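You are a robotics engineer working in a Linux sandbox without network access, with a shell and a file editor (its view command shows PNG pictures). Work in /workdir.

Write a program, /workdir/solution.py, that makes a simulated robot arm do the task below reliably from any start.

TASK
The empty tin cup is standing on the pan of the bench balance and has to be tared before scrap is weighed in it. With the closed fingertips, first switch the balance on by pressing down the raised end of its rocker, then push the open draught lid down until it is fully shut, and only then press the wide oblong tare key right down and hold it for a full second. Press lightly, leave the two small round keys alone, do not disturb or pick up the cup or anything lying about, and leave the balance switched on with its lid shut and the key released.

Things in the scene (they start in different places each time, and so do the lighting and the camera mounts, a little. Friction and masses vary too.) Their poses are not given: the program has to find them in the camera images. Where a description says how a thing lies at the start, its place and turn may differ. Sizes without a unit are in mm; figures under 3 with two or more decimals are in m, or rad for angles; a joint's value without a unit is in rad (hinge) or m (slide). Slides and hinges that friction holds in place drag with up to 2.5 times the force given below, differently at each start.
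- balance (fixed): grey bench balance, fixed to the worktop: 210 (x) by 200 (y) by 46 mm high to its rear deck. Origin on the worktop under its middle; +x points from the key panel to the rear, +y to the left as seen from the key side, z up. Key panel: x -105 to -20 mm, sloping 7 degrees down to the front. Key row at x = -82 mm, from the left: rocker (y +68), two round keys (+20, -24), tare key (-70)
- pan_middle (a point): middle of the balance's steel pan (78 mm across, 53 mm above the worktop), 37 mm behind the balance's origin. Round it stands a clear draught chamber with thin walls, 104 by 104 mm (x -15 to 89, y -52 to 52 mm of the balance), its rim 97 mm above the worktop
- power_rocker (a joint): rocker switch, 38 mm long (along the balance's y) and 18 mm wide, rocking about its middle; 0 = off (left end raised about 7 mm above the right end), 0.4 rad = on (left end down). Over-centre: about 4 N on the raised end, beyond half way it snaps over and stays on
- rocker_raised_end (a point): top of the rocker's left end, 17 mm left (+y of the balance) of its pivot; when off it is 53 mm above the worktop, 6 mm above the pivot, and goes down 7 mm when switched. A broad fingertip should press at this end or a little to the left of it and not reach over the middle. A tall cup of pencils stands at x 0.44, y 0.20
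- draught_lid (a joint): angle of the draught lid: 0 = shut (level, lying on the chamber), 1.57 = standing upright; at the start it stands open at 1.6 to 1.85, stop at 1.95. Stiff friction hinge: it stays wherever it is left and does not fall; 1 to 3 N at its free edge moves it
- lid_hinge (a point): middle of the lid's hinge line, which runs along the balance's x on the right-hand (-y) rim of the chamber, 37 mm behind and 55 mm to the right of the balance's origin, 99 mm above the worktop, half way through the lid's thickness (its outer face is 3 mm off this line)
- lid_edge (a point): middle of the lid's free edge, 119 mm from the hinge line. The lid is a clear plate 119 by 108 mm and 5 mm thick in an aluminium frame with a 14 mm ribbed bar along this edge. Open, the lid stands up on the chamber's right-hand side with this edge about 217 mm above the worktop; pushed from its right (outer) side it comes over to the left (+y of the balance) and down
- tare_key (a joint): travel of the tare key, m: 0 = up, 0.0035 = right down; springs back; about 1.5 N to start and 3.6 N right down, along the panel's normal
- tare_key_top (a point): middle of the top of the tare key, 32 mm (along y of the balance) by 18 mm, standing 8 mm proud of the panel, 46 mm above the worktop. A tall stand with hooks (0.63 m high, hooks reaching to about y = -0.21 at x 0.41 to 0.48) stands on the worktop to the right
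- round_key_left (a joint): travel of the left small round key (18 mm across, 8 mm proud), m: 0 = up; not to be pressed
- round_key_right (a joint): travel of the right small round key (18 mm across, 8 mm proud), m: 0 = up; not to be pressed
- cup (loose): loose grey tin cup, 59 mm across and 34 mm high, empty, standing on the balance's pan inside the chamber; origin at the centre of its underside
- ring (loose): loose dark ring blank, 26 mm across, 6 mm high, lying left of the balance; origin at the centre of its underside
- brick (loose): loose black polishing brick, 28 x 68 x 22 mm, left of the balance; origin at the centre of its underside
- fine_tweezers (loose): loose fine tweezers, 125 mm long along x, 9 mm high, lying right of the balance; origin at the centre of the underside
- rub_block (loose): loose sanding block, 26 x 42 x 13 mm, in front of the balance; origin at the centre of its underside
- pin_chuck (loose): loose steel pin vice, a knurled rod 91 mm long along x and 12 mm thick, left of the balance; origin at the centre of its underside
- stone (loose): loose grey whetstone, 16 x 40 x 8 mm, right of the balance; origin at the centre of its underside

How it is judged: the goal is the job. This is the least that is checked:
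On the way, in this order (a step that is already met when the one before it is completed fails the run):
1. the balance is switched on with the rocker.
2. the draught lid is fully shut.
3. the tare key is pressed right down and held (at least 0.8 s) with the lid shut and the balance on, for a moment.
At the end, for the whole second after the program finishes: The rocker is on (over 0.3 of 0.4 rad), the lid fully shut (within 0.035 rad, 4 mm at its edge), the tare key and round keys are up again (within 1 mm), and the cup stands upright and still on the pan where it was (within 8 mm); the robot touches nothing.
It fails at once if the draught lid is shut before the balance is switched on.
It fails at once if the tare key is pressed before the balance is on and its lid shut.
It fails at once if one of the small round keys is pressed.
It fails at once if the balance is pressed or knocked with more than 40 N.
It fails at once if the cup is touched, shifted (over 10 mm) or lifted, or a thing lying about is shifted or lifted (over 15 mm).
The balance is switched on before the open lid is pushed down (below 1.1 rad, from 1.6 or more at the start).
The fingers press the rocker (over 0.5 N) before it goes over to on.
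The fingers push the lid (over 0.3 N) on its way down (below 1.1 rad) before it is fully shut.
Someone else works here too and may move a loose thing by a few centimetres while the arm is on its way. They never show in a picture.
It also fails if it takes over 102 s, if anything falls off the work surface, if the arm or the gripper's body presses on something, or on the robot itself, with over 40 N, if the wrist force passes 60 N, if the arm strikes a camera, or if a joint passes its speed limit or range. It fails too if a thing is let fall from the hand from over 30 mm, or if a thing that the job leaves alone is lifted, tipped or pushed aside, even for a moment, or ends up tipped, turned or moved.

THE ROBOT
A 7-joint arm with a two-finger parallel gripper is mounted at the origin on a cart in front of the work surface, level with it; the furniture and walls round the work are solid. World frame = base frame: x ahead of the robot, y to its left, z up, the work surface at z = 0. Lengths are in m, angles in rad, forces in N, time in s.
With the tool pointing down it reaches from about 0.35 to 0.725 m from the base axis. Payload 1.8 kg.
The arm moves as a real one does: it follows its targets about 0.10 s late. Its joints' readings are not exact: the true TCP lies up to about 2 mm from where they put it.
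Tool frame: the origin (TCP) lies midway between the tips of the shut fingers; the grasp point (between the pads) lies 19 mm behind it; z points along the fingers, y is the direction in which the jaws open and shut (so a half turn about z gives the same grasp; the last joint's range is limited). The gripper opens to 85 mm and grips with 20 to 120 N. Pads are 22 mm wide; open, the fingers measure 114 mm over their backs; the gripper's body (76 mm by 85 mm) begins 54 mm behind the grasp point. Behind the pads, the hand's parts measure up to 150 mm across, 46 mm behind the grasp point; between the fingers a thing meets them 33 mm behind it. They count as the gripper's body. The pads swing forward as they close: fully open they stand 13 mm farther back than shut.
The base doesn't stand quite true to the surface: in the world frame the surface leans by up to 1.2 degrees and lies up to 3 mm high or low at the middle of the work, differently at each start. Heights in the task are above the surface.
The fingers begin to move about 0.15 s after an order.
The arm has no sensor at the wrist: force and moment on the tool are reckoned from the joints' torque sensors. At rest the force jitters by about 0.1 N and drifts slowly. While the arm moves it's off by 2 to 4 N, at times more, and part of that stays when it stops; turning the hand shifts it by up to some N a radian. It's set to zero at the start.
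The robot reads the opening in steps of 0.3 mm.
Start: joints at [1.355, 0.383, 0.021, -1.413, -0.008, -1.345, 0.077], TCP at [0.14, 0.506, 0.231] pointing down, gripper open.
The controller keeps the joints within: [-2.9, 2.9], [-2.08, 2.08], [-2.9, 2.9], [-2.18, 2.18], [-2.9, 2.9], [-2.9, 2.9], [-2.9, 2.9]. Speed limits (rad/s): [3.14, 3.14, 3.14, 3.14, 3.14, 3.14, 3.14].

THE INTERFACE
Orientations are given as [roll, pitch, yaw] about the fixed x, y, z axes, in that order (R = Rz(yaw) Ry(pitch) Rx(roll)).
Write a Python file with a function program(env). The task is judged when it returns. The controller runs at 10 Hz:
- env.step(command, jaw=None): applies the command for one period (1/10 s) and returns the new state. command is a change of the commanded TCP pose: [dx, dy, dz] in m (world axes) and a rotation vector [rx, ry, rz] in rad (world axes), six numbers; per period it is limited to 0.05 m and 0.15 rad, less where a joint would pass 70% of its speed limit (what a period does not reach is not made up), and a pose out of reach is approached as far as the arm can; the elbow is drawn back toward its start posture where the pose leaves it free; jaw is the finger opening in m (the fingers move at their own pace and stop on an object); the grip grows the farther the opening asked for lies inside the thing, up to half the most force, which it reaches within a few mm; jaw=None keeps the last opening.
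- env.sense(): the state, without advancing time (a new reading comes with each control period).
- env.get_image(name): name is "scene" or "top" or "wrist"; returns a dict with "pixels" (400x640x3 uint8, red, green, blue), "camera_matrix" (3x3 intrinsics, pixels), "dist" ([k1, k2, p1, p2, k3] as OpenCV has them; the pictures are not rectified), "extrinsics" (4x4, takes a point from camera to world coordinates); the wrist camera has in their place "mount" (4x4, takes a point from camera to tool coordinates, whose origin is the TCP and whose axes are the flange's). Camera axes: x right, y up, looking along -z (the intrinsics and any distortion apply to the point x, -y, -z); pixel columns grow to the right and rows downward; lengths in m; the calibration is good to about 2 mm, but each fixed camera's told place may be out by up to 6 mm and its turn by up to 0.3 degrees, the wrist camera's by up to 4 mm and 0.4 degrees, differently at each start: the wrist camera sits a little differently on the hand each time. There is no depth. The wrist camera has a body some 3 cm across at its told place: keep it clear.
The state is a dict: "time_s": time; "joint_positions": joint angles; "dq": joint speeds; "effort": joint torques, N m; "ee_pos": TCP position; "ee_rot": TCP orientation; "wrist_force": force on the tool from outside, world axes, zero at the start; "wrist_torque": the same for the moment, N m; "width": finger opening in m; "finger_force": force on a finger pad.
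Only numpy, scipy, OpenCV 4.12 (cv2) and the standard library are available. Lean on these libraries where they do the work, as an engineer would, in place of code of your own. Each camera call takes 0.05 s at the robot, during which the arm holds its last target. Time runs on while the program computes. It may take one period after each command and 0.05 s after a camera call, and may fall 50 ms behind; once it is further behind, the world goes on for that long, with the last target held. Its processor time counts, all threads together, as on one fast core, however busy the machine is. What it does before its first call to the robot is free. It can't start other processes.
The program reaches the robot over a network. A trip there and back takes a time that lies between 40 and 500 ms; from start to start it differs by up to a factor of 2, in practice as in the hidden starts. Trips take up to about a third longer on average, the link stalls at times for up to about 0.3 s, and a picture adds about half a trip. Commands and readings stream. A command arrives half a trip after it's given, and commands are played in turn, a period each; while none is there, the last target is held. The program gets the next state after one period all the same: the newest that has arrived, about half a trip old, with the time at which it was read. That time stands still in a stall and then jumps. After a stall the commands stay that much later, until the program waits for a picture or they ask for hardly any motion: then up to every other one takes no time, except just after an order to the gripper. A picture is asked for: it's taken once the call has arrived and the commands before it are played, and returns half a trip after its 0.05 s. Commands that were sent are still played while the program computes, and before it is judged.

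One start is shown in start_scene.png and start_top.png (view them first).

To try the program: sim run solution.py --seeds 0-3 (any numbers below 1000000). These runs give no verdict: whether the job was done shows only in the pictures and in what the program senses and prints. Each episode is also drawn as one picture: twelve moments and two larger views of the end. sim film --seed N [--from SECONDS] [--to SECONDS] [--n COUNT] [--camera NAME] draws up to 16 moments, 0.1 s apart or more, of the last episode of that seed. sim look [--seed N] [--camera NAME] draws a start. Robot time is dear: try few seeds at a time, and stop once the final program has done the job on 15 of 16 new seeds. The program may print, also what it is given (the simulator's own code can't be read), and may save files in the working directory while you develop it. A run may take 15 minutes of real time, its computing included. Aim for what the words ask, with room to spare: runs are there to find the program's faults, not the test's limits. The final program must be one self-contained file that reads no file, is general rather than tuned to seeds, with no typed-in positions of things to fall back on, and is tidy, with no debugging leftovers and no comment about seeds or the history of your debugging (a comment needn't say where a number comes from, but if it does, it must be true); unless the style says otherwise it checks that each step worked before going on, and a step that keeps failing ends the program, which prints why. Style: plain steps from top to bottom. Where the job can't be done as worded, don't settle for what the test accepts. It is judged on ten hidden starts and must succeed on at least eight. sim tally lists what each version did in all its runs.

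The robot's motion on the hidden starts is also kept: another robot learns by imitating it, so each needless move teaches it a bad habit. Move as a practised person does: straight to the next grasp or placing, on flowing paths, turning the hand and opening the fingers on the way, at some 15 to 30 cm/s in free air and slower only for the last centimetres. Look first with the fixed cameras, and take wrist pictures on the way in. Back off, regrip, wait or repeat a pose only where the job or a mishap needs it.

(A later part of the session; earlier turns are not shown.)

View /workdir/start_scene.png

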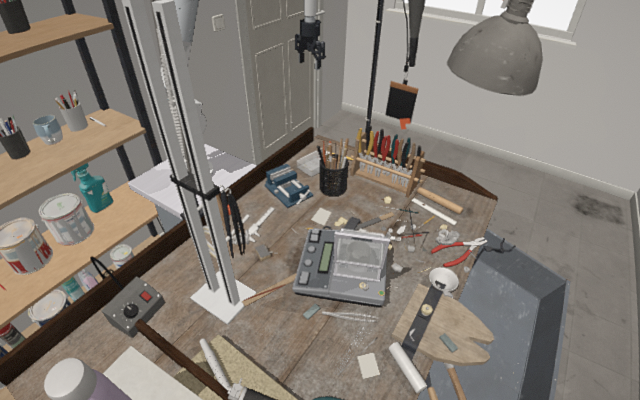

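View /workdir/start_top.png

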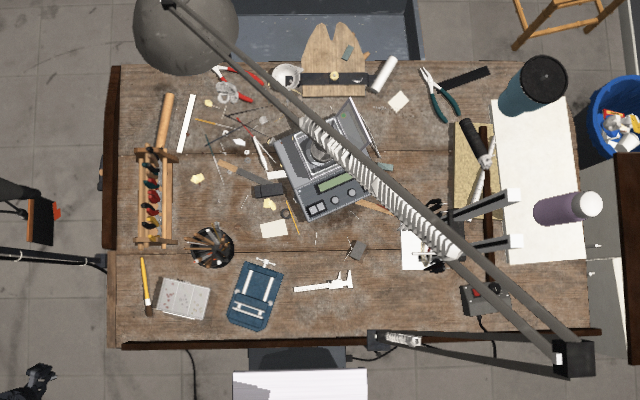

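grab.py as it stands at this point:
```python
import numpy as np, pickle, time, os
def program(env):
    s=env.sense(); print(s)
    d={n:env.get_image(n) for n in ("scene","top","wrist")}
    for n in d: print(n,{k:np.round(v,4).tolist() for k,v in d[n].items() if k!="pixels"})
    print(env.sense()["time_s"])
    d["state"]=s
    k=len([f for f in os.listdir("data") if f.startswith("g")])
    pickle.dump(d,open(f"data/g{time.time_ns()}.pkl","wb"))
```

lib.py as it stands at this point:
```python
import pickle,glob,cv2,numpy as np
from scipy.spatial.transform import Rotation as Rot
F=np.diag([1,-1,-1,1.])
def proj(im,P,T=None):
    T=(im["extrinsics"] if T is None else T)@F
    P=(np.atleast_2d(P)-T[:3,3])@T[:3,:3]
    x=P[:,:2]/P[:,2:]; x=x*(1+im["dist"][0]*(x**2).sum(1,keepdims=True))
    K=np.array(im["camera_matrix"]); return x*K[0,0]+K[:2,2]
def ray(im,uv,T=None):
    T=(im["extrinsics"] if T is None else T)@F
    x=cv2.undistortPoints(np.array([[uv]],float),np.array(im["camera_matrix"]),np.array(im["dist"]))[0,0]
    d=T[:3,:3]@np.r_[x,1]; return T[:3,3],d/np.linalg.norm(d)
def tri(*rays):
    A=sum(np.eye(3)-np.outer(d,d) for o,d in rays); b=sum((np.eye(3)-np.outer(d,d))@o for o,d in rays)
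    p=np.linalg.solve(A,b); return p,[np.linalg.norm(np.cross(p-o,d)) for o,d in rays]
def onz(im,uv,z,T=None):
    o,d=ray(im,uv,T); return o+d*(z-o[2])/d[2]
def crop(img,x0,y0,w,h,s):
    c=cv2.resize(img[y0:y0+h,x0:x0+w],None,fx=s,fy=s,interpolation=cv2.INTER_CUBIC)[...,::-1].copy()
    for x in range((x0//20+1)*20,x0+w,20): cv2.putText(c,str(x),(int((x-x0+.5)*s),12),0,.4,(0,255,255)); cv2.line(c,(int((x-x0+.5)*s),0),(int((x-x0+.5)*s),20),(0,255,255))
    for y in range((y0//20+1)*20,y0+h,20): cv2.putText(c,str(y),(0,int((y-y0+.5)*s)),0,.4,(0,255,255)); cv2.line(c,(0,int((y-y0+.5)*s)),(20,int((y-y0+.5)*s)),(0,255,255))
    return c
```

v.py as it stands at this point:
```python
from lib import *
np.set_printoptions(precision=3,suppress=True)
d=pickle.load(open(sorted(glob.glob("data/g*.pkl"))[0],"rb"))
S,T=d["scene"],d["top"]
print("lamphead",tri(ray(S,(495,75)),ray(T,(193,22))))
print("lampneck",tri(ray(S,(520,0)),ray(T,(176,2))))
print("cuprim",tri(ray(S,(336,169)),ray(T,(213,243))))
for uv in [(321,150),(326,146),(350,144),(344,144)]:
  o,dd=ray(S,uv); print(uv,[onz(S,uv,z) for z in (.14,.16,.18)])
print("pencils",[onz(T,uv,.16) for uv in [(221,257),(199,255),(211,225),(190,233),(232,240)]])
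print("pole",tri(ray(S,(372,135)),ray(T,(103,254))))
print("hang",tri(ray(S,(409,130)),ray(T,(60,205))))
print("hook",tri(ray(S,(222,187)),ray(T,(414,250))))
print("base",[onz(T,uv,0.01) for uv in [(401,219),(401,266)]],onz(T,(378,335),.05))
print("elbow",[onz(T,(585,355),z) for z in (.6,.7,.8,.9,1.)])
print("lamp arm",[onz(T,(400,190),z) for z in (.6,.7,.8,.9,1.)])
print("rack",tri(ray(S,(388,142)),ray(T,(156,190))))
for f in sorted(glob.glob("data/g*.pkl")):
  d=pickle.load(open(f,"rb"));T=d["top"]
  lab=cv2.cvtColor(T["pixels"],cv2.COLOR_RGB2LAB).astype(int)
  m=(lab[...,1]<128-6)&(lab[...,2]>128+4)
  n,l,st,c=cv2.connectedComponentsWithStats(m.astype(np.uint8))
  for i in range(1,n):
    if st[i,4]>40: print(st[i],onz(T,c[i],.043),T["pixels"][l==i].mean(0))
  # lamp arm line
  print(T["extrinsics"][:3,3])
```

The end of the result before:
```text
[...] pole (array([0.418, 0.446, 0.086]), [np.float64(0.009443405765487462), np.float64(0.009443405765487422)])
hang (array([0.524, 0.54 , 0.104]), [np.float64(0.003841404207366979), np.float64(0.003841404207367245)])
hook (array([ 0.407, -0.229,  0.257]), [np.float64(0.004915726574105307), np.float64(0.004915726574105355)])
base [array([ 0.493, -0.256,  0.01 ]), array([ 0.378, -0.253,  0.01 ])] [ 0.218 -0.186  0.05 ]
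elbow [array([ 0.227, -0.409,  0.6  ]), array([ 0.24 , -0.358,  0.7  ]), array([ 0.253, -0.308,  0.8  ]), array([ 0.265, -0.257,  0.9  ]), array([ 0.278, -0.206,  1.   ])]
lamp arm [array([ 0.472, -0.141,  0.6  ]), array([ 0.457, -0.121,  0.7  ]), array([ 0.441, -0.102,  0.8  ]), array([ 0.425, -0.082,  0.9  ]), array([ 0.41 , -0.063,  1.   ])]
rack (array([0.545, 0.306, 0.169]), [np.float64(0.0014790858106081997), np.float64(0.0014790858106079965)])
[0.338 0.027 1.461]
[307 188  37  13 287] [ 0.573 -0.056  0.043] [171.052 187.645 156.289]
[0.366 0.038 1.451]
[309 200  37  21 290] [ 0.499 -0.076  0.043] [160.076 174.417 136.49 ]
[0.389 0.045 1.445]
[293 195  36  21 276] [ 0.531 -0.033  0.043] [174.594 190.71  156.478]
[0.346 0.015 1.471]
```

```bash
cd /workdir; cat > grab.py <<'E'
import pickle, time
def program(env):
    d={n:env.get_image(n) for n in ("scene","top")}
    pickle.dump(d,open(f"data/g{time.time_ns()}.pkl","wb"))
E
sim run grab.py --seeds 4-19 | grep -c ran
cat > v.py <<'E'
from lib import *
t=[]
for f in sorted(glob.glob("data/g*.pkl")):
  T=pickle.load(open(f,"rb"))["top"]
  xs=np.arange(.76,.36,-.001); ys=np.arange(.2,-.26,-.001)
  X,Y=np.meshgrid(xs,ys,indexing="ij")
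  uv=proj(T,np.c_[X.ravel(),Y.ravel(),np.full(X.size,.042)]).reshape(*X.shape,2).astype(np.float32)
  o=cv2.remap(T["pixels"],uv,None,cv2.INTER_CUBIC)
  for x in(.7,.6,.5,.4): cv2.line(o,(0,int((.76-x)*1000)),(460,int((.76-x)*1000)),(255,255,0))
  for y in(.1,0,-.1,-.2): cv2.line(o,(int((.2-y)*1000),0),(int((.2-y)*1000),400),(255,255,0))
  t.append(o)
cv2.imwrite("o.png",np.vstack([np.hstack(t[i:i+5]) for i in range(0,20,5)])[...,::-1])
E
python3 v.py
```

View /workdir/o.png

```text
16
```

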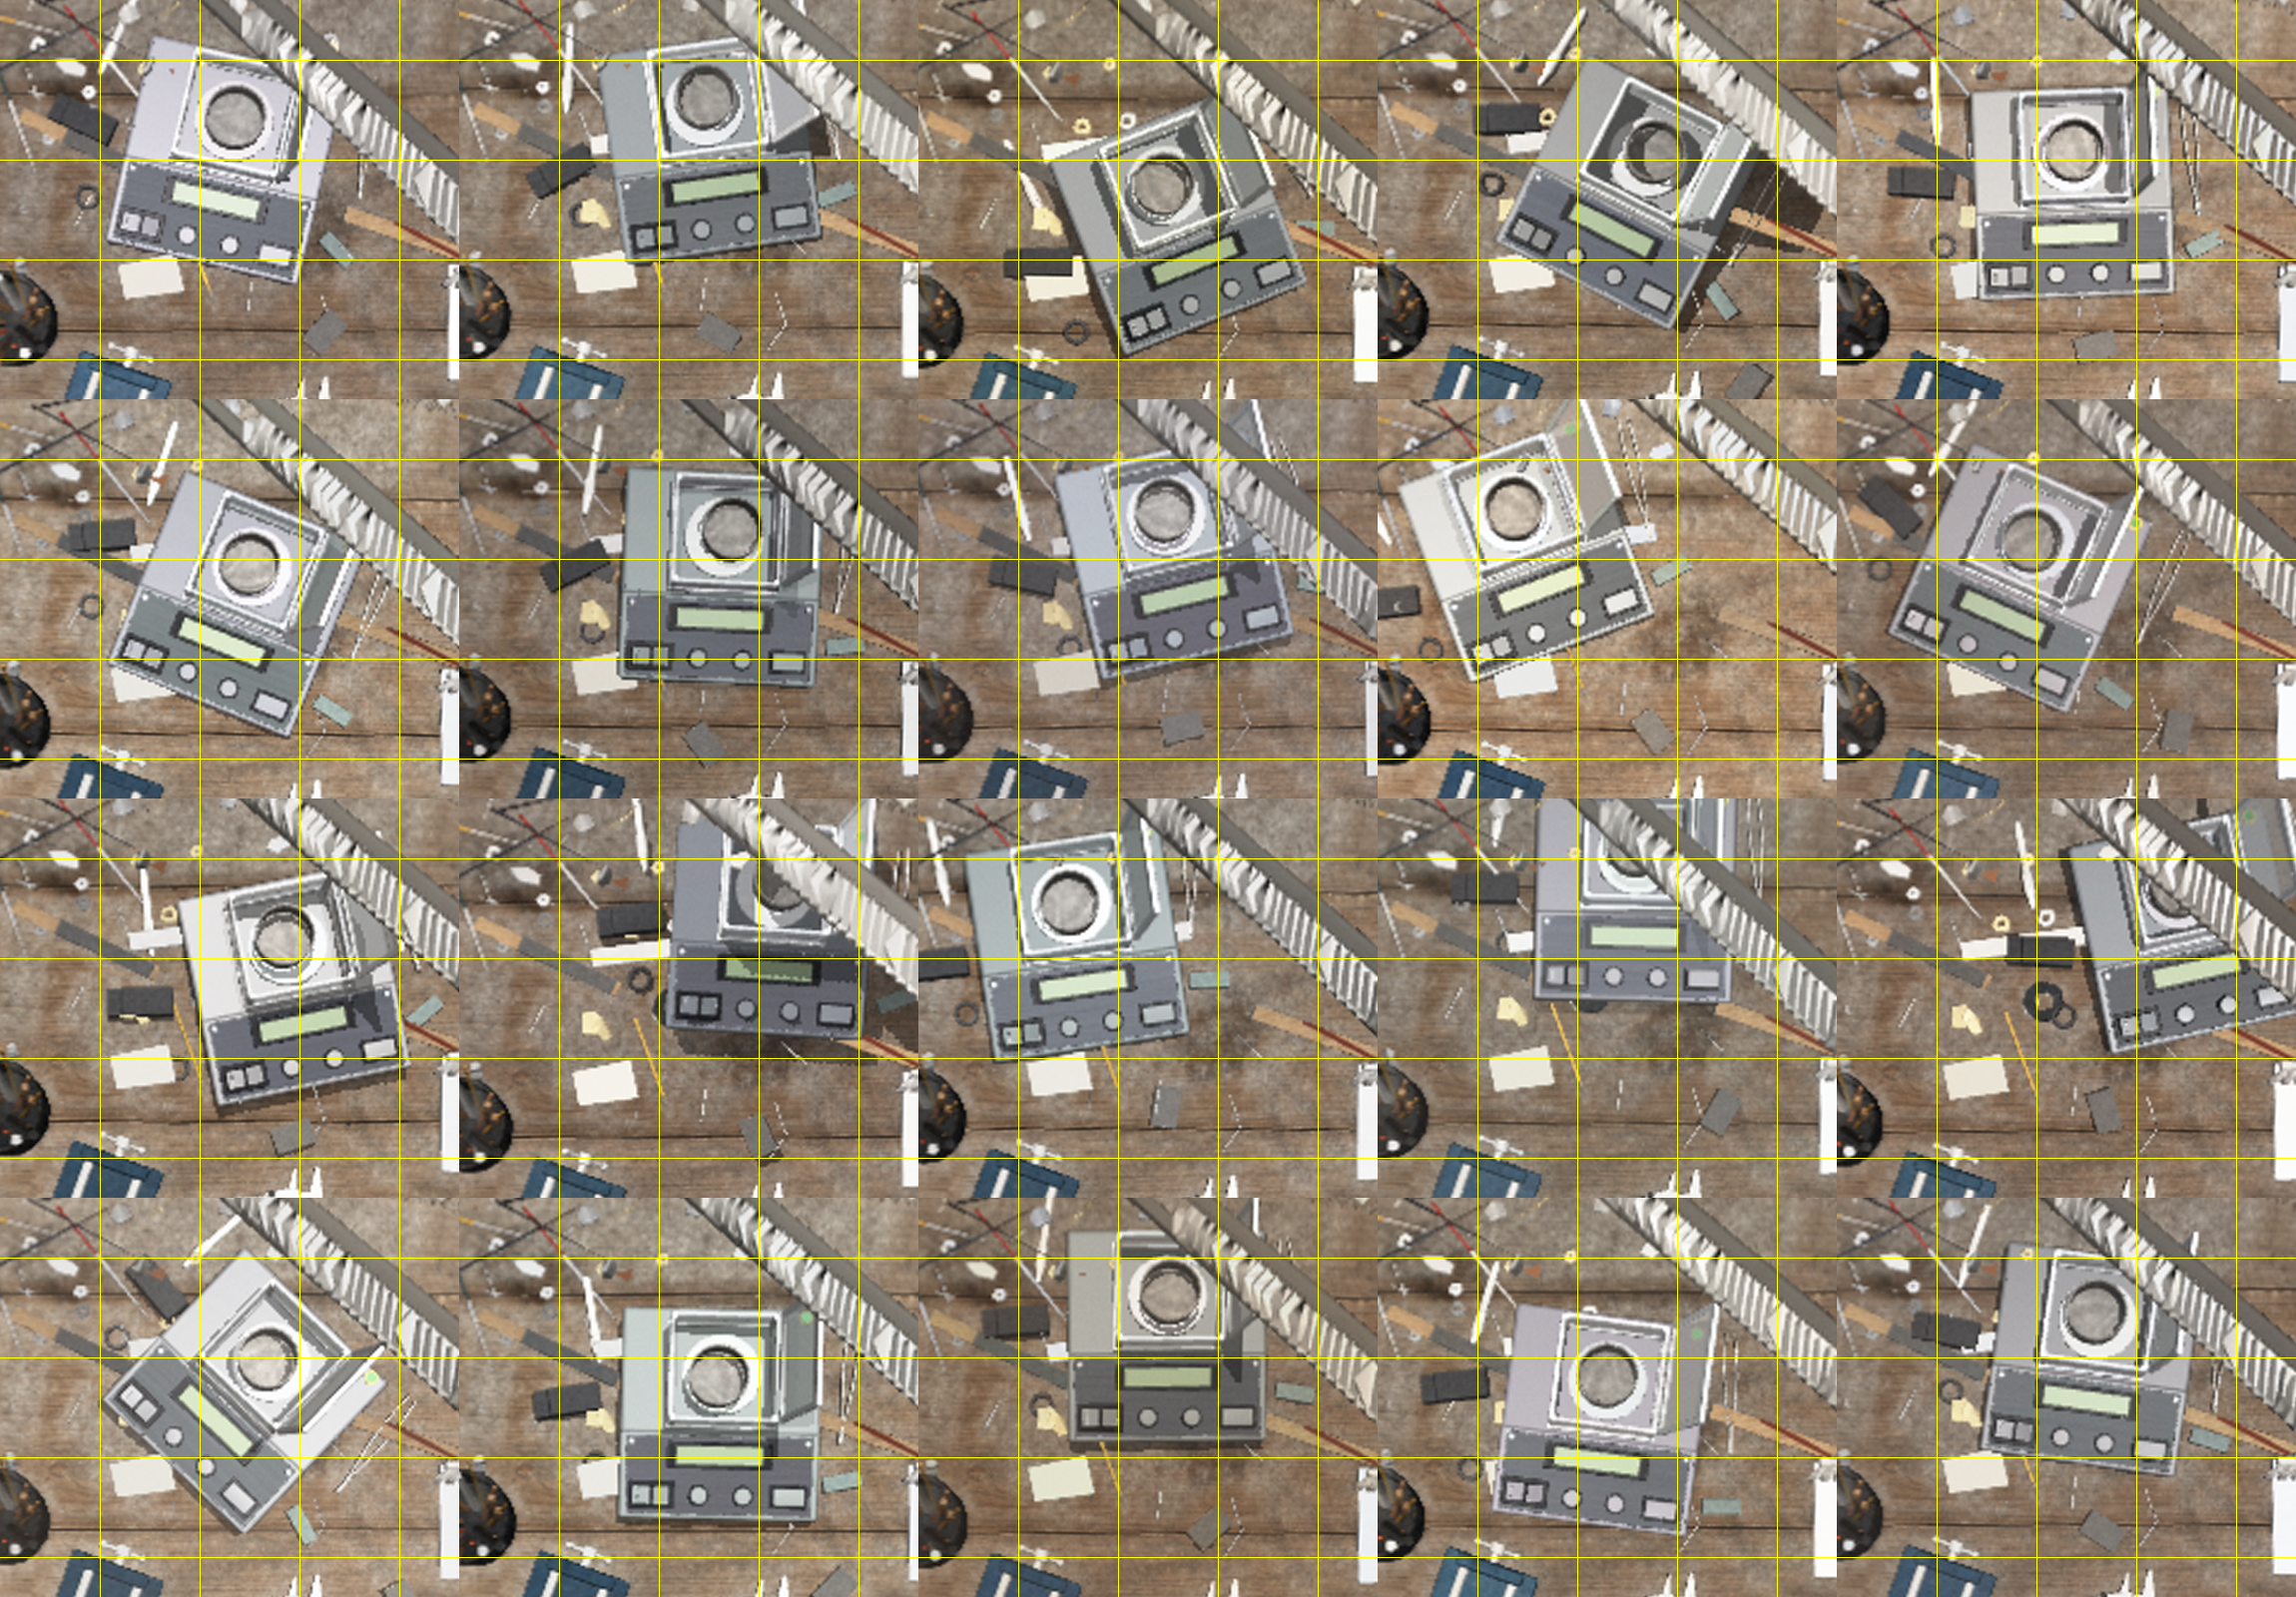

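```bash
cd /workdir; cat > coarse.py <<'E'
from lib import *
RES=.002
def feat(g):
    g=np.log(g.astype(np.float32)+20)
    return np.tanh(5*(cv2.GaussianBlur(g,(0,0),.8)-cv2.GaussianBlur(g,(0,0),3)))
def template():
    x,y=np.meshgrid(np.arange(-.103,-.02,RES),np.arange(-.096,.0961,RES),indexing="ij")
    g=np.full(x.shape,100.)
    def box(cx,cy,a,b,v): g[(abs(x-cx)<a)&(abs(y-cy)<b)]=v
    box(-.042,0,.015,.05,50); box(-.042,0,.01,.044,210)
    box(-.082,.068,.013,.023,50); box(-.082,.068,.009,.019,160)
    box(-.082,-.07,.012,.019,60); box(-.082,-.07,.009,.016,170)
    for c in (.02,-.024):
        r=np.hypot(x+.082,y-c); g[r<.012]=60; g[r<.009]=170
    return feat(g),(x[0,0],y[0,0])
def find(T):
    t,(x0,y0)=template(); best=[]
    u=np.arange(-.3,.3,RES); X,Y=np.meshgrid(u+.55,u,indexing="ij")
    uv=proj(T,np.c_[X.ravel(),Y.ravel(),np.full(X.size,.043)]).reshape(*X.shape,2).astype(np.float32)
    f=feat(cv2.remap(T["pixels"][...,1].copy(),uv,None,cv2.INTER_LINEAR))
    for a in np.arange(-75,76,3):
        M=cv2.getRotationMatrix2D((150,150),-a,1)
        r=cv2.matchTemplate(cv2.warpAffine(f,M,f.shape),t,cv2.TM_CCOEFF_NORMED)
        _,s,_,(j,i)=cv2.minMaxLoc(r)
        p=Rot.from_euler("z",a,degrees=True).apply([u[i]-x0,u[j]-y0,0])+[.55,0,0]
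        best.append((s,p[0],p[1],a))
    best.sort(reverse=True); b=best[0]
    other=[c for c in best if abs(c[3]-b[3])>12][0]
    return b,other[0]
if __name__=="__main__":
  import time
  for f in sorted(glob.glob("data/g*.pkl")):
    t=time.process_time(); b,o=find(pickle.load(open(f,"rb"))["top"]); print(np.round(b,3),round(o,2),round(time.process_time()-t,2))
E
python3 coarse.py
```

```text
[  0.748   0.601  -0.023 -12.   ] 0.29 0.25
[ 0.762  0.615 -0.048  9.   ] 0.29 0.15
[ 0.734  0.539 -0.062 21.   ] 0.29 0.15
[  0.785   0.569  -0.052 -27.   ] 0.34 0.15
[ 0.773  0.569 -0.035  3.   ] 0.28 0.15
[  0.763   0.557  -0.035 -21.   ] 0.3 0.15
[ 0.782  0.582 -0.062 -3.   ] 0.28 0.15
[ 0.748  0.605 -0.054 15.   ] 0.27 0.14
[ 0.791  0.61   0.053 21.   ] 0.31 0.15
[ 7.96e-01  5.82e-01  1.60e-02 -2.40e+01] 0.32 0.15
[ 0.741  0.575 -0.095 12.   ] 0.28 0.15
[ 0.757  0.631 -0.11  -3.   ] 0.29 0.14
[0.807 0.615 0.043 9.   ] 0.26 0.15
[ 0.71   0.665 -0.056  0.   ] 0.3 0.15
[ 0.678  0.628 -0.151 12.   ] 0.34 0.15
[  0.747   0.569  -0.044 -42.   ] 0.28 0.15
[ 0.725  0.545 -0.06   0.   ] 0.29 0.14
[ 0.77   0.623 -0.05   0.   ] 0.27 0.15
[ 0.744  0.539 -0.023 -6.   ] 0.29 0.15
[ 0.79   0.599 -0.056 -9.   ] 0.3 0.15
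```

```bash
cd /workdir; (sed -n 1,9p lib.py; sed -n '2,/return b,other/p' coarse.py; cat <<'E'
import time
def program(env):
    s=env.sense(); log=[]; ims=[]
    C=dict(p=s["ee_pos"].copy(),R=Rot.from_euler("xyz",s["ee_rot"]))
    b,_=find(env.get_image("top")); print(b)
    B=Rot.from_euler("z",b[3],degrees=True); W=lambda *p:B.apply(p)+[b[1],b[2],0]
    def go(p,R,T,lin=False):
        p0,R0=C["p"],C["R"]; n=int(T*10); rv=(R*R0.inv()).as_rotvec()
        for k in range(1,n+1):
            u=k/n; u=u if lin else u**3*(10-15*u+6*u*u)
            q=p0+(p-p0)*u; Q=Rot.from_rotvec(rv*u)*R0
            s=env.step(np.r_[q-C["p"],(Q*C["R"].inv()).as_rotvec()],0.0); C["p"],C["R"]=q,Q
            log.append((q,Q.as_rotvec(),s))
            if lin and k==15: f0=s["wrist_force"][2]
            if lin and k>15 and s["wrist_force"][2]-f0>6: return
    def pic():
        im=env.get_image("wrist"); im["state"]=env.sense(); ims.append(im); print(im["state"]["ee_pos"]-C["p"],im["state"]["time_s"])
    D=lambda y,t=0:B*Rot.from_euler("y",-t,degrees=True)*Rot.from_euler("xyz",[180,0,y],degrees=True)
    go(W(-.082,.06,.23),D(90),3); pic()
    go(W(-.082,.06,.15),D(90),1); pic()
    go(W(-.11,0,.10),D(90),1); pic()
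    go(W(-.082,.07,.24),D(60),1.5)
    go(W(.03,-.03,.27),D(90,20),2); pic()
    go(W(.03,.08,.2),D(90,0),2);pic()
    go(W(.03,.08,.062),D(90,0),1.5)
    go(W(.03,.08,.03),D(90,0),8,True)
    go(C["p"],C["R"],1.5)
    go(W(.03,.08,.1),D(90,0),1)
    pickle.dump((b,log,ims),open("data/e0.pkl","wb"))
E
) > ex.py; sim run ex.py --seeds 0
cat > v.py <<'E'
from lib import *
np.set_printoptions(precision=4,suppress=True,linewidth=170)
b,log,ims=pickle.load(open("data/e0.pkl","rb"))
cv2.imwrite("o.png",np.vstack([np.hstack([ims[i]["pixels"] for i in r]) for r in ((0,1),(2,3),(4,4))])[...,::-1])
for q,r,s in log[::1][:35]+log[105:]: print(round(s["time_s"],2),q,s["ee_pos"],s["wrist_force"].round(1),round(s["width"],4))
E
python3 v.py
```

View /workdir/o.png

```text
seed 0: stopped at 0.00 s: the program stopped with an error, or used up its computing time (0.0 s)
  peaks (forces smoothed over 0.04 s; joint_speed as a share of its limit): {'wrist_N': 0.0, 'joint_speed': 0.0}
  printed:
    Traceback (most recent call last):
      File "/workdir/ex.py", line 10
        RES=.002
        ^^^
    IndentationError: expected an indented block after function definition on line 9
1 run
Traceback (most recent call last):
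  File "/workdir/v.py", line 3, in <module>
    b,log,ims=pickle.load(open("data/e0.pkl","rb"))
                          ~~~~^^^^^^^^^^^^^^^^^^^^
FileNotFoundError: [Errno 2] No such file or directory: 'data/e0.pkl'
```

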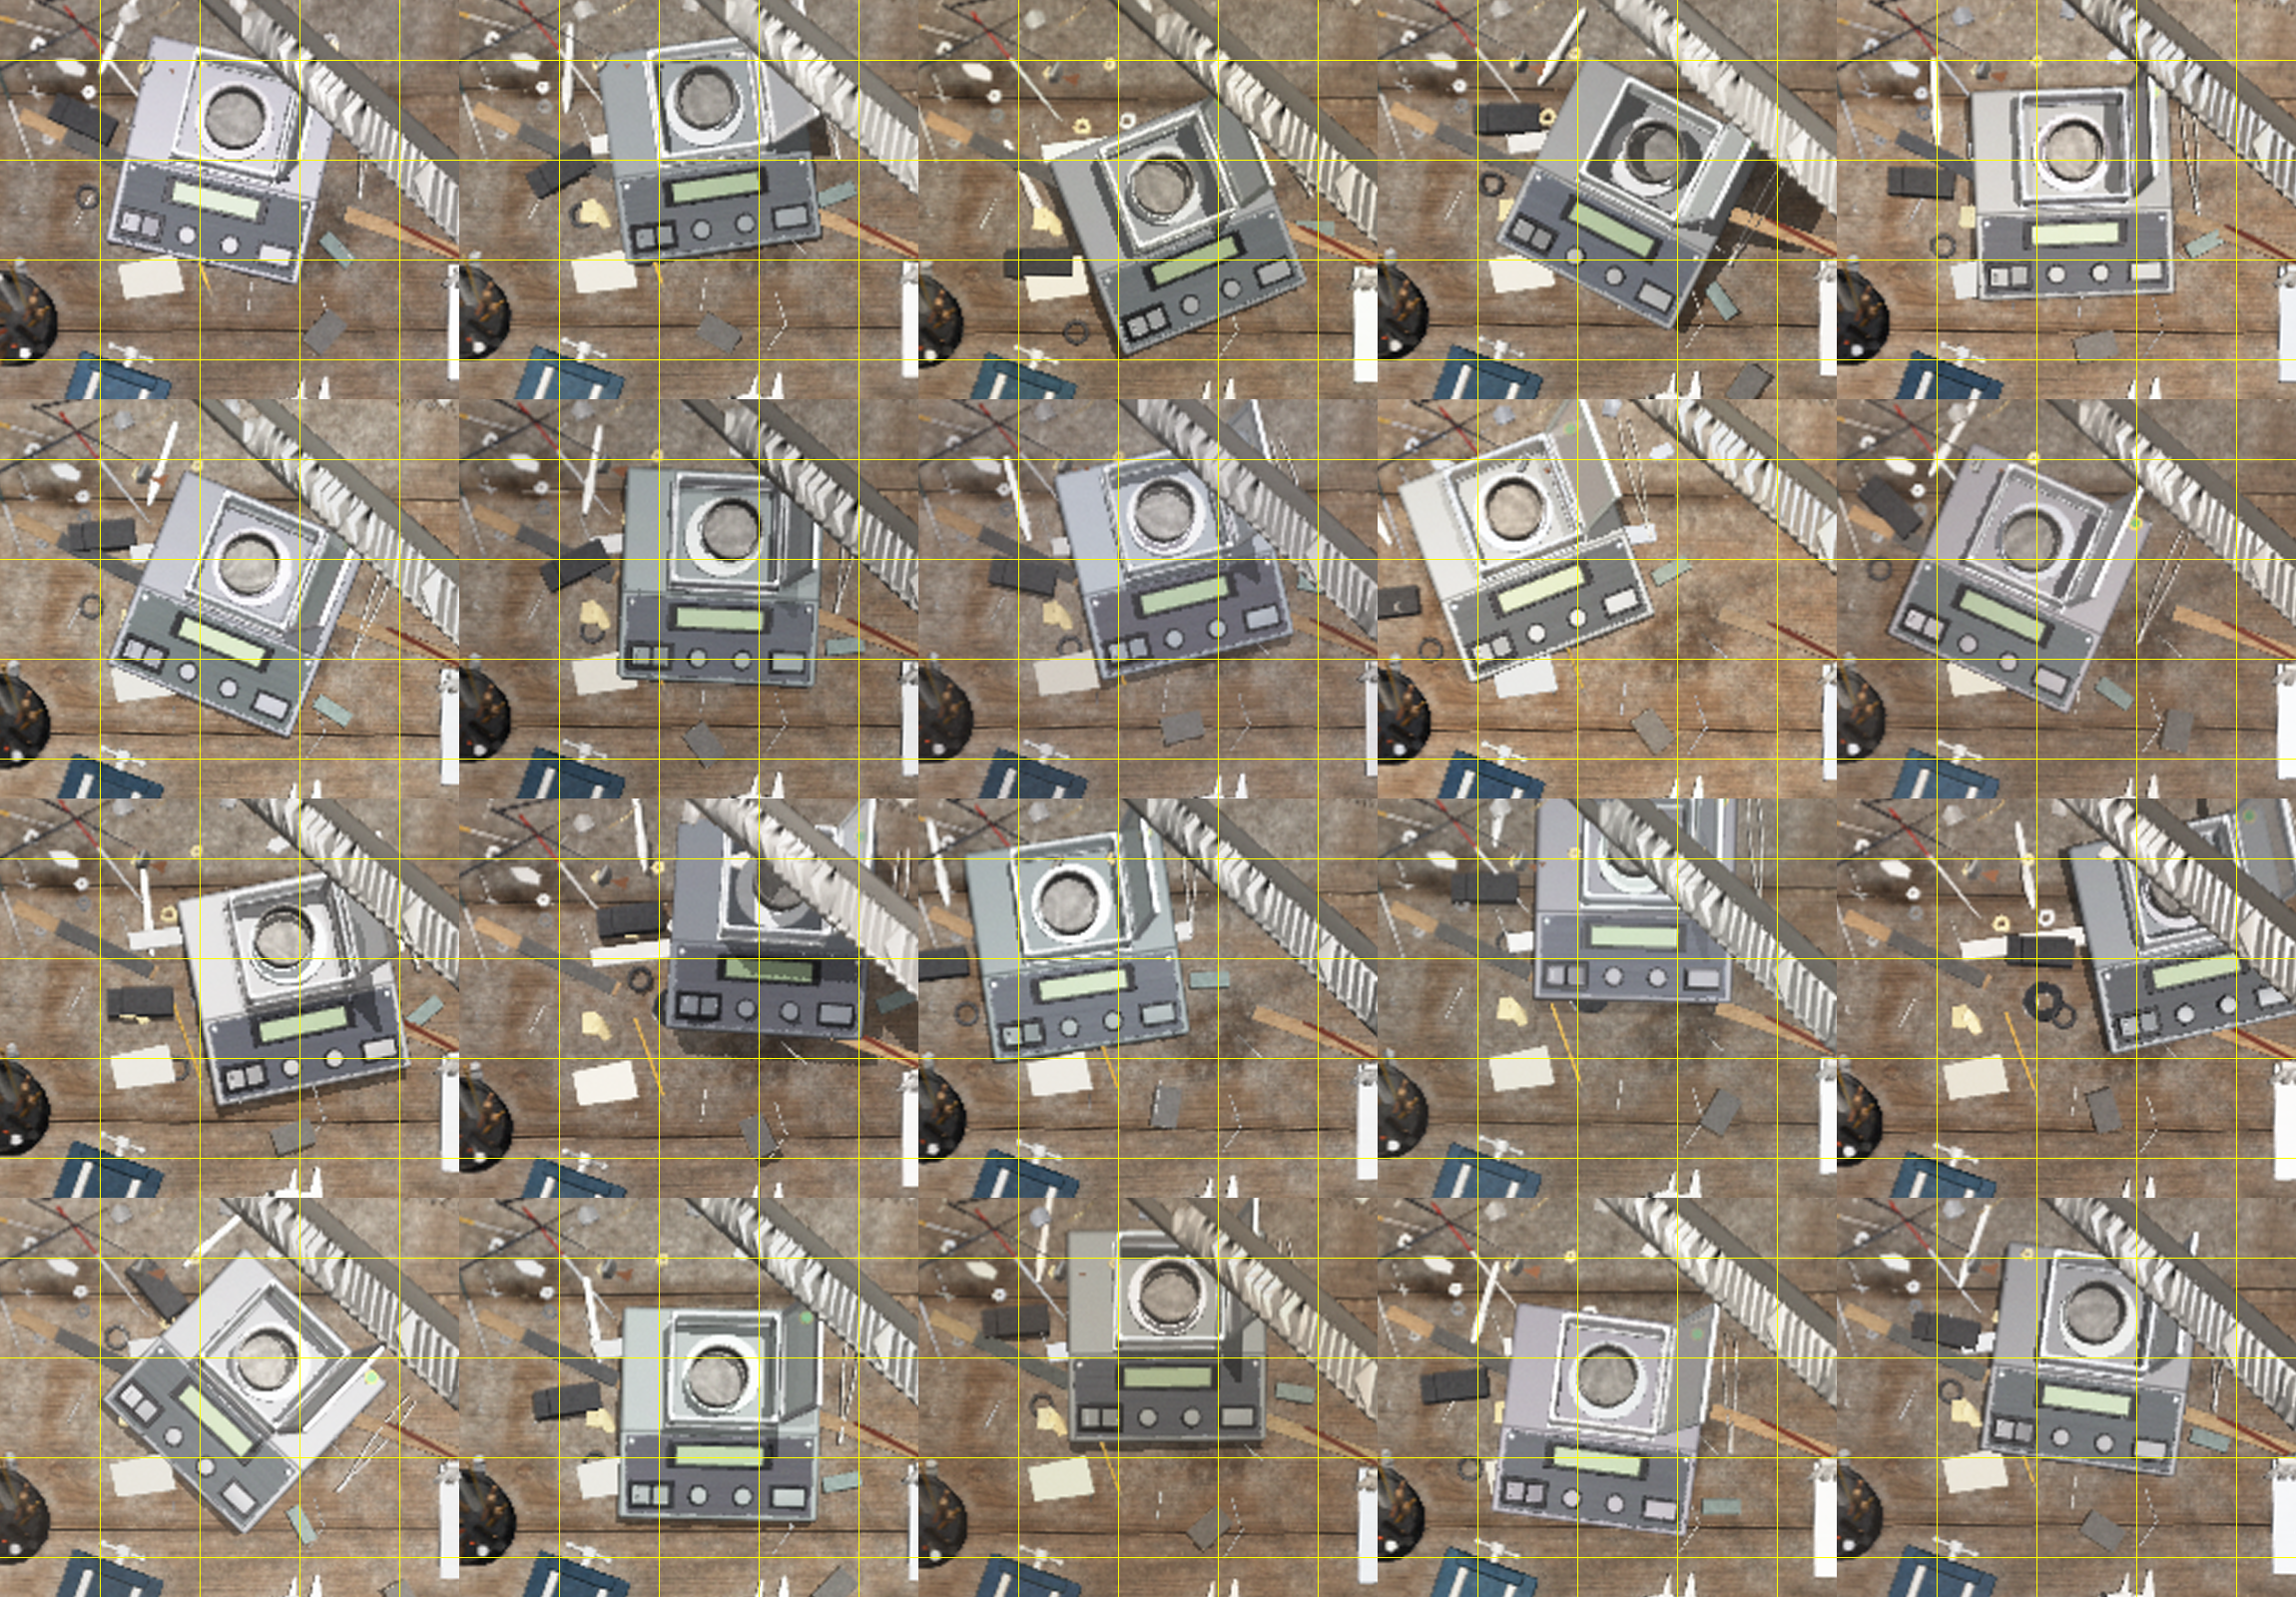

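```bash
cd /workdir; sed -i 9d ex.py; python3 -m py_compile ex.py && sim run ex.py --seeds 0 && python3 v.py
```

View /workdir/o.png

```text
seed 0: ran (23.38 s, 0.09 s of it while the program computed)
  peaks (forces smoothed over 0.04 s; joint_speed as a share of its limit): {'wrist_N': 12.27, 'joint_speed': 0.41}
  printed:
    (0.7617196440696716, np.float64(0.6153714343862565), np.float64(-0.04836915924722465), np.int64(9))
    [ 7.00698458e-03 -8.12049748e-05  1.96125496e-03] 3.9917
    [ 0.00730081 -0.00136051  0.00212753] 5.4917
    [0.0077008  0.0016538  0.00189598] 7.0417
    [ 0.00718103 -0.00114038  0.00219902] 11.0833
    [ 0.00729348 -0.0015723   0.00211171] 13.6333
seed 0 drawn, picture: /workdir/pics/film_22_0.png
1 run
0.57 [0.1333 0.5069 0.2293] [0.1332 0.5071 0.2293] [-0.2 -0.8 -0. ] 0.0853
0.64 [0.1342 0.5057 0.2293] [0.1333 0.5071 0.2293] [-0.1 -0.7  0.1] 0.0853
0.73 [0.1365 0.5027 0.2293] [0.1332 0.5071 0.2293] [-0.1 -0.6 -0.2] 0.0853
0.86 [0.1407 0.4973 0.2293] [0.1332 0.5071 0.2293] [-0.  -0.8  0.1] 0.0853
0.95 [0.1471 0.489  0.2293] [0.1333 0.5071 0.2295] [-0.2 -0.8 -0. ] 0.0821
1.04 [0.1559 0.4776 0.2293] [0.1353 0.5065 0.2305] [-0.7  0.4  0.1] 0.0698
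1.14 [0.1672 0.463  0.2294] [0.1401 0.503  0.2312] [-0.5  0.7 -1. ] 0.0555
1.24 [0.1809 0.4451 0.2294] [0.1451 0.4976 0.2313] [-0.6  1.  -0.5] 0.04
1.34 [0.1971 0.4241 0.2294] [0.1523 0.4894 0.2313] [-1.4  0.8  0.4] 0.0242
1.47 [0.2154 0.4003 0.2295] [0.1642 0.4749 0.2315] [-0.9  1.7 -0.4] 0.0047
1.54 [0.2357 0.3739 0.2295] [0.1726 0.4641 0.232 ] [-1.7  0.5  0.1] 0.0
1.67 [0.2576 0.3455 0.2295] [0.1855 0.448  0.2316] [-0.7  3.4 -2. ] 0.0
1.75 [0.2807 0.3155 0.2296] [0.1965 0.4323 0.2316] [-1.4  2.4 -2.5] 0.0
1.83 [0.3047 0.2843 0.2296] [0.2127 0.413  0.232 ] [-1.1  1.4 -0.6] 0.0
1.94 [0.3291 0.2526 0.2297] [0.2328 0.3864 0.232 ] [-1.6  2.3 -0.8] 0.0
2.06 [0.3535 0.2209 0.2297] [0.258  0.3542 0.2323] [-2.5  1.  -1.6] 0.0
2.16 [0.3775 0.1897 0.2297] [0.2806 0.3248 0.2323] [-2.   2.  -1.6] 0.0
2.23 [0.4006 0.1597 0.2298] [0.2965 0.3045 0.2324] [-4.   1.4 -0.9] 0.0
2.33 [0.4225 0.1312 0.2298] [0.3226 0.2705 0.2325] [-2.2  1.5 -1.8] 0.0
2.42 [0.4428 0.1049 0.2299] [0.3439 0.2406 0.2327] [-3.2  1.4  0.3] 0.0
2.57 [0.4611 0.0811 0.2299] [0.3756 0.1948 0.232 ] [-2.1  1.4 -0.4] 0.0
2.63 [0.4772 0.0601 0.2299] [0.3913 0.1747 0.2321] [-2.3  0.9 -0.9] 0.0
2.76 [0.491  0.0422 0.2299] [0.419  0.1385 0.2322] [-3.1  1.1 -0.9] 0.0
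2.86 [0.5023 0.0275 0.23  ] [0.4396 0.1116 0.2323] [-4.5  1.  -0.7] 0.0
2.97 [0.5111 0.0161 0.23  ] [0.4601 0.0846 0.2323] [-3.4  2.  -0.5] 0.0
3.05 [0.5175 0.0078 0.23  ] [0.4743 0.0647 0.2326] [-1.7  1.2 -1.5] 0.0
3.15 [0.5216 0.0024 0.23  ] [0.4894 0.0431 0.2326] [-4.  -0.2 -1.7] 0.0
3.23 [ 0.5239 -0.0006  0.23  ] [0.5002 0.0293 0.2328] [-3.9  0.3 -0. ] 0.0
3.37 [ 0.5249 -0.0018  0.23  ] [0.5134 0.0125 0.2327] [-5.  -0.5 -0.6] 0.0
3.46 [ 0.525  -0.0019  0.23  ] [0.5198 0.0045 0.2327] [-6.   1.5  0.3] 0.0
4.1 [ 0.525  -0.0019  0.2293] [0.5319 0.0002 0.232 ] [-5.3  0.7 -0.8] 0.0
4.17 [ 0.525  -0.0019  0.2254] [ 0.5318 -0.0005  0.232 ] [-4.9  1.3 -1.1] 0.0
4.3 [ 0.525  -0.0019  0.217 ] [ 0.5317 -0.002   0.232 ] [-3.8  1.5 -1.1] 0.0
4.4 [ 0.525  -0.0019  0.2046] [ 0.5315 -0.0026  0.2319] [-4.5  1.2 -1.6] 0.0
4.48 [ 0.525  -0.0019  0.19  ] [ 0.5325 -0.0033  0.2318] [-4.5  1.5 -0.6] 0.0
13.74 [0.6325 0.0353 0.1996] [0.6398 0.0339 0.2021] [-5.1 -1.2  0.1] 0.0
13.85 [0.6325 0.0353 0.1973] [0.6398 0.0339 0.2021] [-5.2 -1.1  0.2] 0.0
13.94 [0.6325 0.0353 0.192 ] [0.6398 0.034  0.202 ] [-5.4 -1.   0.2] 0.0
14.05 [0.6325 0.0353 0.1832] [0.6398 0.034  0.202 ] [-5.5 -0.8  0.2] 0.0
14.15 [0.6325 0.0353 0.171 ] [0.64   0.0341 0.2018] [-5.8 -0.7  0.2] 0.0
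14.22 [0.6325 0.0353 0.1562] [0.6414 0.0343 0.2013] [-5.7 -0.2  1.1] 0.0
14.35 [0.6325 0.0353 0.1396] [0.6412 0.035  0.1948] [-4.6 -0.1  0.7] 0.0
14.44 [0.6325 0.0353 0.1224] [0.6407 0.0356 0.1867] [-4.1 -0.5  0.5] 0.0
14.55 [0.6325 0.0353 0.1058] [0.6404 0.0345 0.1741] [-5.3 -0.5  0.6] 0.0
14.64 [0.6325 0.0353 0.091 ] [0.6403 0.0346 0.1607] [-4.1 -0.5 -0.7] 0.0
14.73 [0.6325 0.0353 0.0788] [0.6402 0.0346 0.1459] [-4.6  0.4  0. ] 0.0
14.83 [0.6325 0.0353 0.07  ] [0.6402 0.0346 0.1289] [-3.9 -0.5  0.8] 0.0
14.93 [0.6325 0.0353 0.0647] [0.6401 0.0346 0.1122] [-3.5  0.5 -0.2] 0.0
15.03 [0.6325 0.0353 0.0624] [0.64   0.0346 0.0969] [-4.3 -0.   0.5] 0.0
15.13 [0.6325 0.0353 0.062 ] [0.6399 0.0346 0.084 ] [-5.7  0.   0.6] 0.0
15.25 [0.6325 0.0353 0.0616] [0.6398 0.0343 0.0731] [-4.2 -0.2  0.7] 0.0
15.35 [0.6325 0.0353 0.0612] [0.6398 0.0342 0.0675] [-4.1 -0.5 -0. ] 0.0
15.44 [0.6325 0.0353 0.0608] [0.6398 0.0341 0.065 ] [-4.6 -0.6 -0.3] 0.0
15.5 [0.6325 0.0353 0.0604] [0.6398 0.0341 0.0644] [-4.8 -0.6 -0.1] 0.0
15.65 [0.6325 0.0353 0.06  ] [0.6399 0.0341 0.0639] [-4.2 -0.7 -0.2] 0.0
15.74 [0.6325 0.0353 0.0596] [0.6399 0.0341 0.0635] [-3.9 -0.3 -0. ] 0.0
15.84 [0.6325 0.0353 0.0592] [0.6398 0.0341 0.063 ] [-4.3 -0.2 -0.3] 0.0
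15.91 [0.6325 0.0353 0.0588] [0.6398 0.0341 0.0627] [-4.5  0.3 -0.2] 0.0
16.05 [0.6325 0.0353 0.0584] [0.6398 0.0341 0.0621] [-4.5  0.3 -0.1] 0.0
16.13 [0.6325 0.0353 0.058 ] [0.6398 0.0341 0.0617] [-4.5  0.4 -0. ] 0.0
16.23 [0.6325 0.0353 0.0576] [0.6398 0.0341 0.0613] [-4.3  0.5  0.1] 0.0
16.34 [0.6325 0.0353 0.0572] [0.6397 0.0341 0.0609] [-4.7  0.3  0.3] 0.0
16.4 [0.6325 0.0353 0.0568] [0.6397 0.0341 0.0606] [-4.9  0.2  0.1] 0.0
16.55 [0.6325 0.0353 0.0564] [0.6397 0.0341 0.06  ] [-4.3  0.7  0.1] 0.0
16.65 [0.6325 0.0353 0.056 ] [0.6397 0.0341 0.0596] [-4.5  0.8 -0.1] 0.0
16.73 [0.6325 0.0353 0.0556] [0.6397 0.0341 0.0593] [-4.5  0.8 -0. ] 0.0
16.85 [0.6325 0.0353 0.0552] [0.6397 0.0341 0.0588] [-4.5  0.9 -0.2] 0.0
16.94 [0.6325 0.0353 0.0548] [0.6397 0.0341 0.0585] [-4.3  0.3 -0.4] 0.0
17.02 [0.6325 0.0353 0.0544] [0.6397 0.0341 0.0581] [-4.3  0.2 -0.1] 0.0
17.14 [0.6325 0.0353 0.054 ] [0.6397 0.0341 0.0577] [-4.1  0.5  0.2] 0.0
17.23 [0.6325 0.0353 0.0536] [0.6397 0.0341 0.0573] [-4.3  0.2  0.2] 0.0
17.32 [0.6325 0.0353 0.0532] [0.6397 0.0341 0.0569] [-4.2  0.1 -0.3] 0.0
17.43 [0.6325 0.0353 0.0528] [0.6397 0.0341 0.0565] [-4.2 -0.3 -0.1] 0.0
17.54 [0.6325 0.0353 0.0524] [0.6397 0.0341 0.0561] [-4.4 -0.8 -0.3] 0.0
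17.64 [0.6325 0.0353 0.052 ] [0.6397 0.0341 0.0557] [-4.6 -0.9 -1. ] 0.0
17.74 [0.6325 0.0353 0.0516] [0.6397 0.0341 0.0553] [-5.2 -0.4 -0.8] 0.0
17.84 [0.6325 0.0353 0.0512] [0.6397 0.0341 0.0549] [-5.1  0.  -0.8] 0.0
17.93 [0.6325 0.0353 0.0508] [0.6397 0.0341 0.0545] [-4.8 -0.1 -0.9] 0.0
18.03 [0.6325 0.0353 0.0504] [0.6397 0.0341 0.0541] [-4.4 -0.2 -0.3] 0.0
18.14 [0.6325 0.0353 0.05  ] [0.6397 0.0341 0.0537] [-4.2 -0.  -0.2] 0.0
18.25 [0.6325 0.0353 0.0496] [0.6397 0.0341 0.0532] [-4.7 -0.2 -0.5] 0.0
18.35 [0.6325 0.0353 0.0492] [0.6397 0.0341 0.0528] [-4.4 -0.6 -0.8] 0.0
18.42 [0.6325 0.0353 0.0488] [0.6397 0.0341 0.0526] [-4.4 -0.7 -0.5] 0.0
18.54 [0.6325 0.0353 0.0484] [0.6397 0.0341 0.0521] [-4.1 -0.6  0.1] 0.0
18.64 [0.6325 0.0353 0.048 ] [0.6397 0.0341 0.0517] [-4.4 -0.6 -0. ] 0.0
18.73 [0.6325 0.0353 0.0476] [0.6397 0.0341 0.0513] [-4.5 -0.3 -0.3] 0.0
18.84 [0.6325 0.0353 0.0472] [0.6397 0.0341 0.0509] [-4.5 -0.4 -0.5] 0.0
18.94 [0.6325 0.0353 0.0468] [0.6397 0.0341 0.0507] [-4.5 -0.8  1.2] 0.0
19.02 [0.6325 0.0353 0.0464] [0.6398 0.0341 0.0507] [-4.9 -0.7  2. ] 0.0
19.13 [0.6325 0.0353 0.046 ] [0.6398 0.0341 0.0507] [-5.6 -0.5  4.3] 0.0
19.25 [0.6325 0.0353 0.0456] [0.6398 0.0341 0.0506] [-6.5 -0.3  6.5] 0.0
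19.34 [0.6325 0.0353 0.0456] [0.6398 0.0341 0.0506] [-7.1 -0.2  7.4] 0.0
19.45 [0.6325 0.0353 0.0456] [0.6398 0.0341 0.0506] [-7.7 -0.3  8.8] 0.0
19.55 [0.6325 0.0353 0.0456] [0.6398 0.0341 0.0506] [-8.  -0.2  9.8] 0.0
19.64 [0.6325 0.0353 0.0456] [0.6398 0.0341 0.0506] [-8.4  0.1 11. ] 0.0
19.75 [0.6325 0.0353 0.0456] [0.6398 0.0341 0.0505] [-8.4 -0.1 11. ] 0.0
19.83 [0.6325 0.0353 0.0456] [0.6398 0.0341 0.0506] [-8.4  0.1 11.1] 0.0
19.95 [0.6325 0.0353 0.0456] [0.6398 0.0341 0.0506] [-8.5 -0.1 11.1] 0.0
20.05 [0.6325 0.0353 0.0456] [0.6398 0.0341 0.0506] [-8.5 -0.  11. ] 0.0
20.15 [0.6325 0.0353 0.0456] [0.6398 0.0341 0.0506] [-8.2 -0.1 11.1] 0.0
20.24 [0.6325 0.0353 0.0456] [0.6398 0.0341 0.0505] [-8.4  0.  11.2] 0.0
20.35 [0.6325 0.0353 0.0456] [0.6398 0.0341 0.0506] [-8.3  0.  11. ] 0.0
20.43 [0.6325 0.0353 0.0456] [0.6398 0.0341 0.0506] [-8.2 -0.1 11. ] 0.0
20.55 [0.6325 0.0353 0.0456] [0.6398 0.0341 0.0506] [-8.3 -0.  10.9] 0.0
20.62 [0.6325 0.0353 0.0456] [0.6398 0.0341 0.0506] [-8.3  0.1 11. ] 0.0
20.73 [0.6325 0.0353 0.0456] [0.6398 0.0341 0.0505] [-8.3  0.2 11. ] 0.0
20.85 [0.6325 0.0353 0.0461] [0.6398 0.0341 0.0506] [-8.3 -0.1 11.1] 0.0
20.94 [0.6325 0.0353 0.0488] [0.6398 0.0341 0.0506] [-8.2 -0.1 11. ] 0.0
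21.03 [0.6325 0.0353 0.0545] [0.6398 0.0341 0.0506] [-8.2  0.  11. ] 0.0
21.14 [0.6325 0.0353 0.0629] [0.6398 0.0341 0.0506] [-8.3  0.  11.1] 0.0
21.25 [0.6325 0.0353 0.0728] [0.6398 0.0341 0.0506] [-8.2  0.  10.9] 0.0
21.35 [0.6325 0.0353 0.0827] [0.6397 0.0341 0.0506] [-5.2  0.3  9.3] 0.0
21.43 [0.6325 0.0353 0.0911] [0.6397 0.0341 0.0507] [-2.4  0.2 -0.2] -0.0
21.54 [0.6325 0.0353 0.0968] [0.6354 0.0337 0.0563] [-4.4  0.4 -3.3] 0.0
21.62 [0.6325 0.0353 0.0995] [0.6374 0.0332 0.0652] [-4.  -0.2 -2.4] 0.0
21.72 [0.6325 0.0353 0.1   ] [0.6386 0.0342 0.0772] [-4.   0.3 -2.1] 0.0
```

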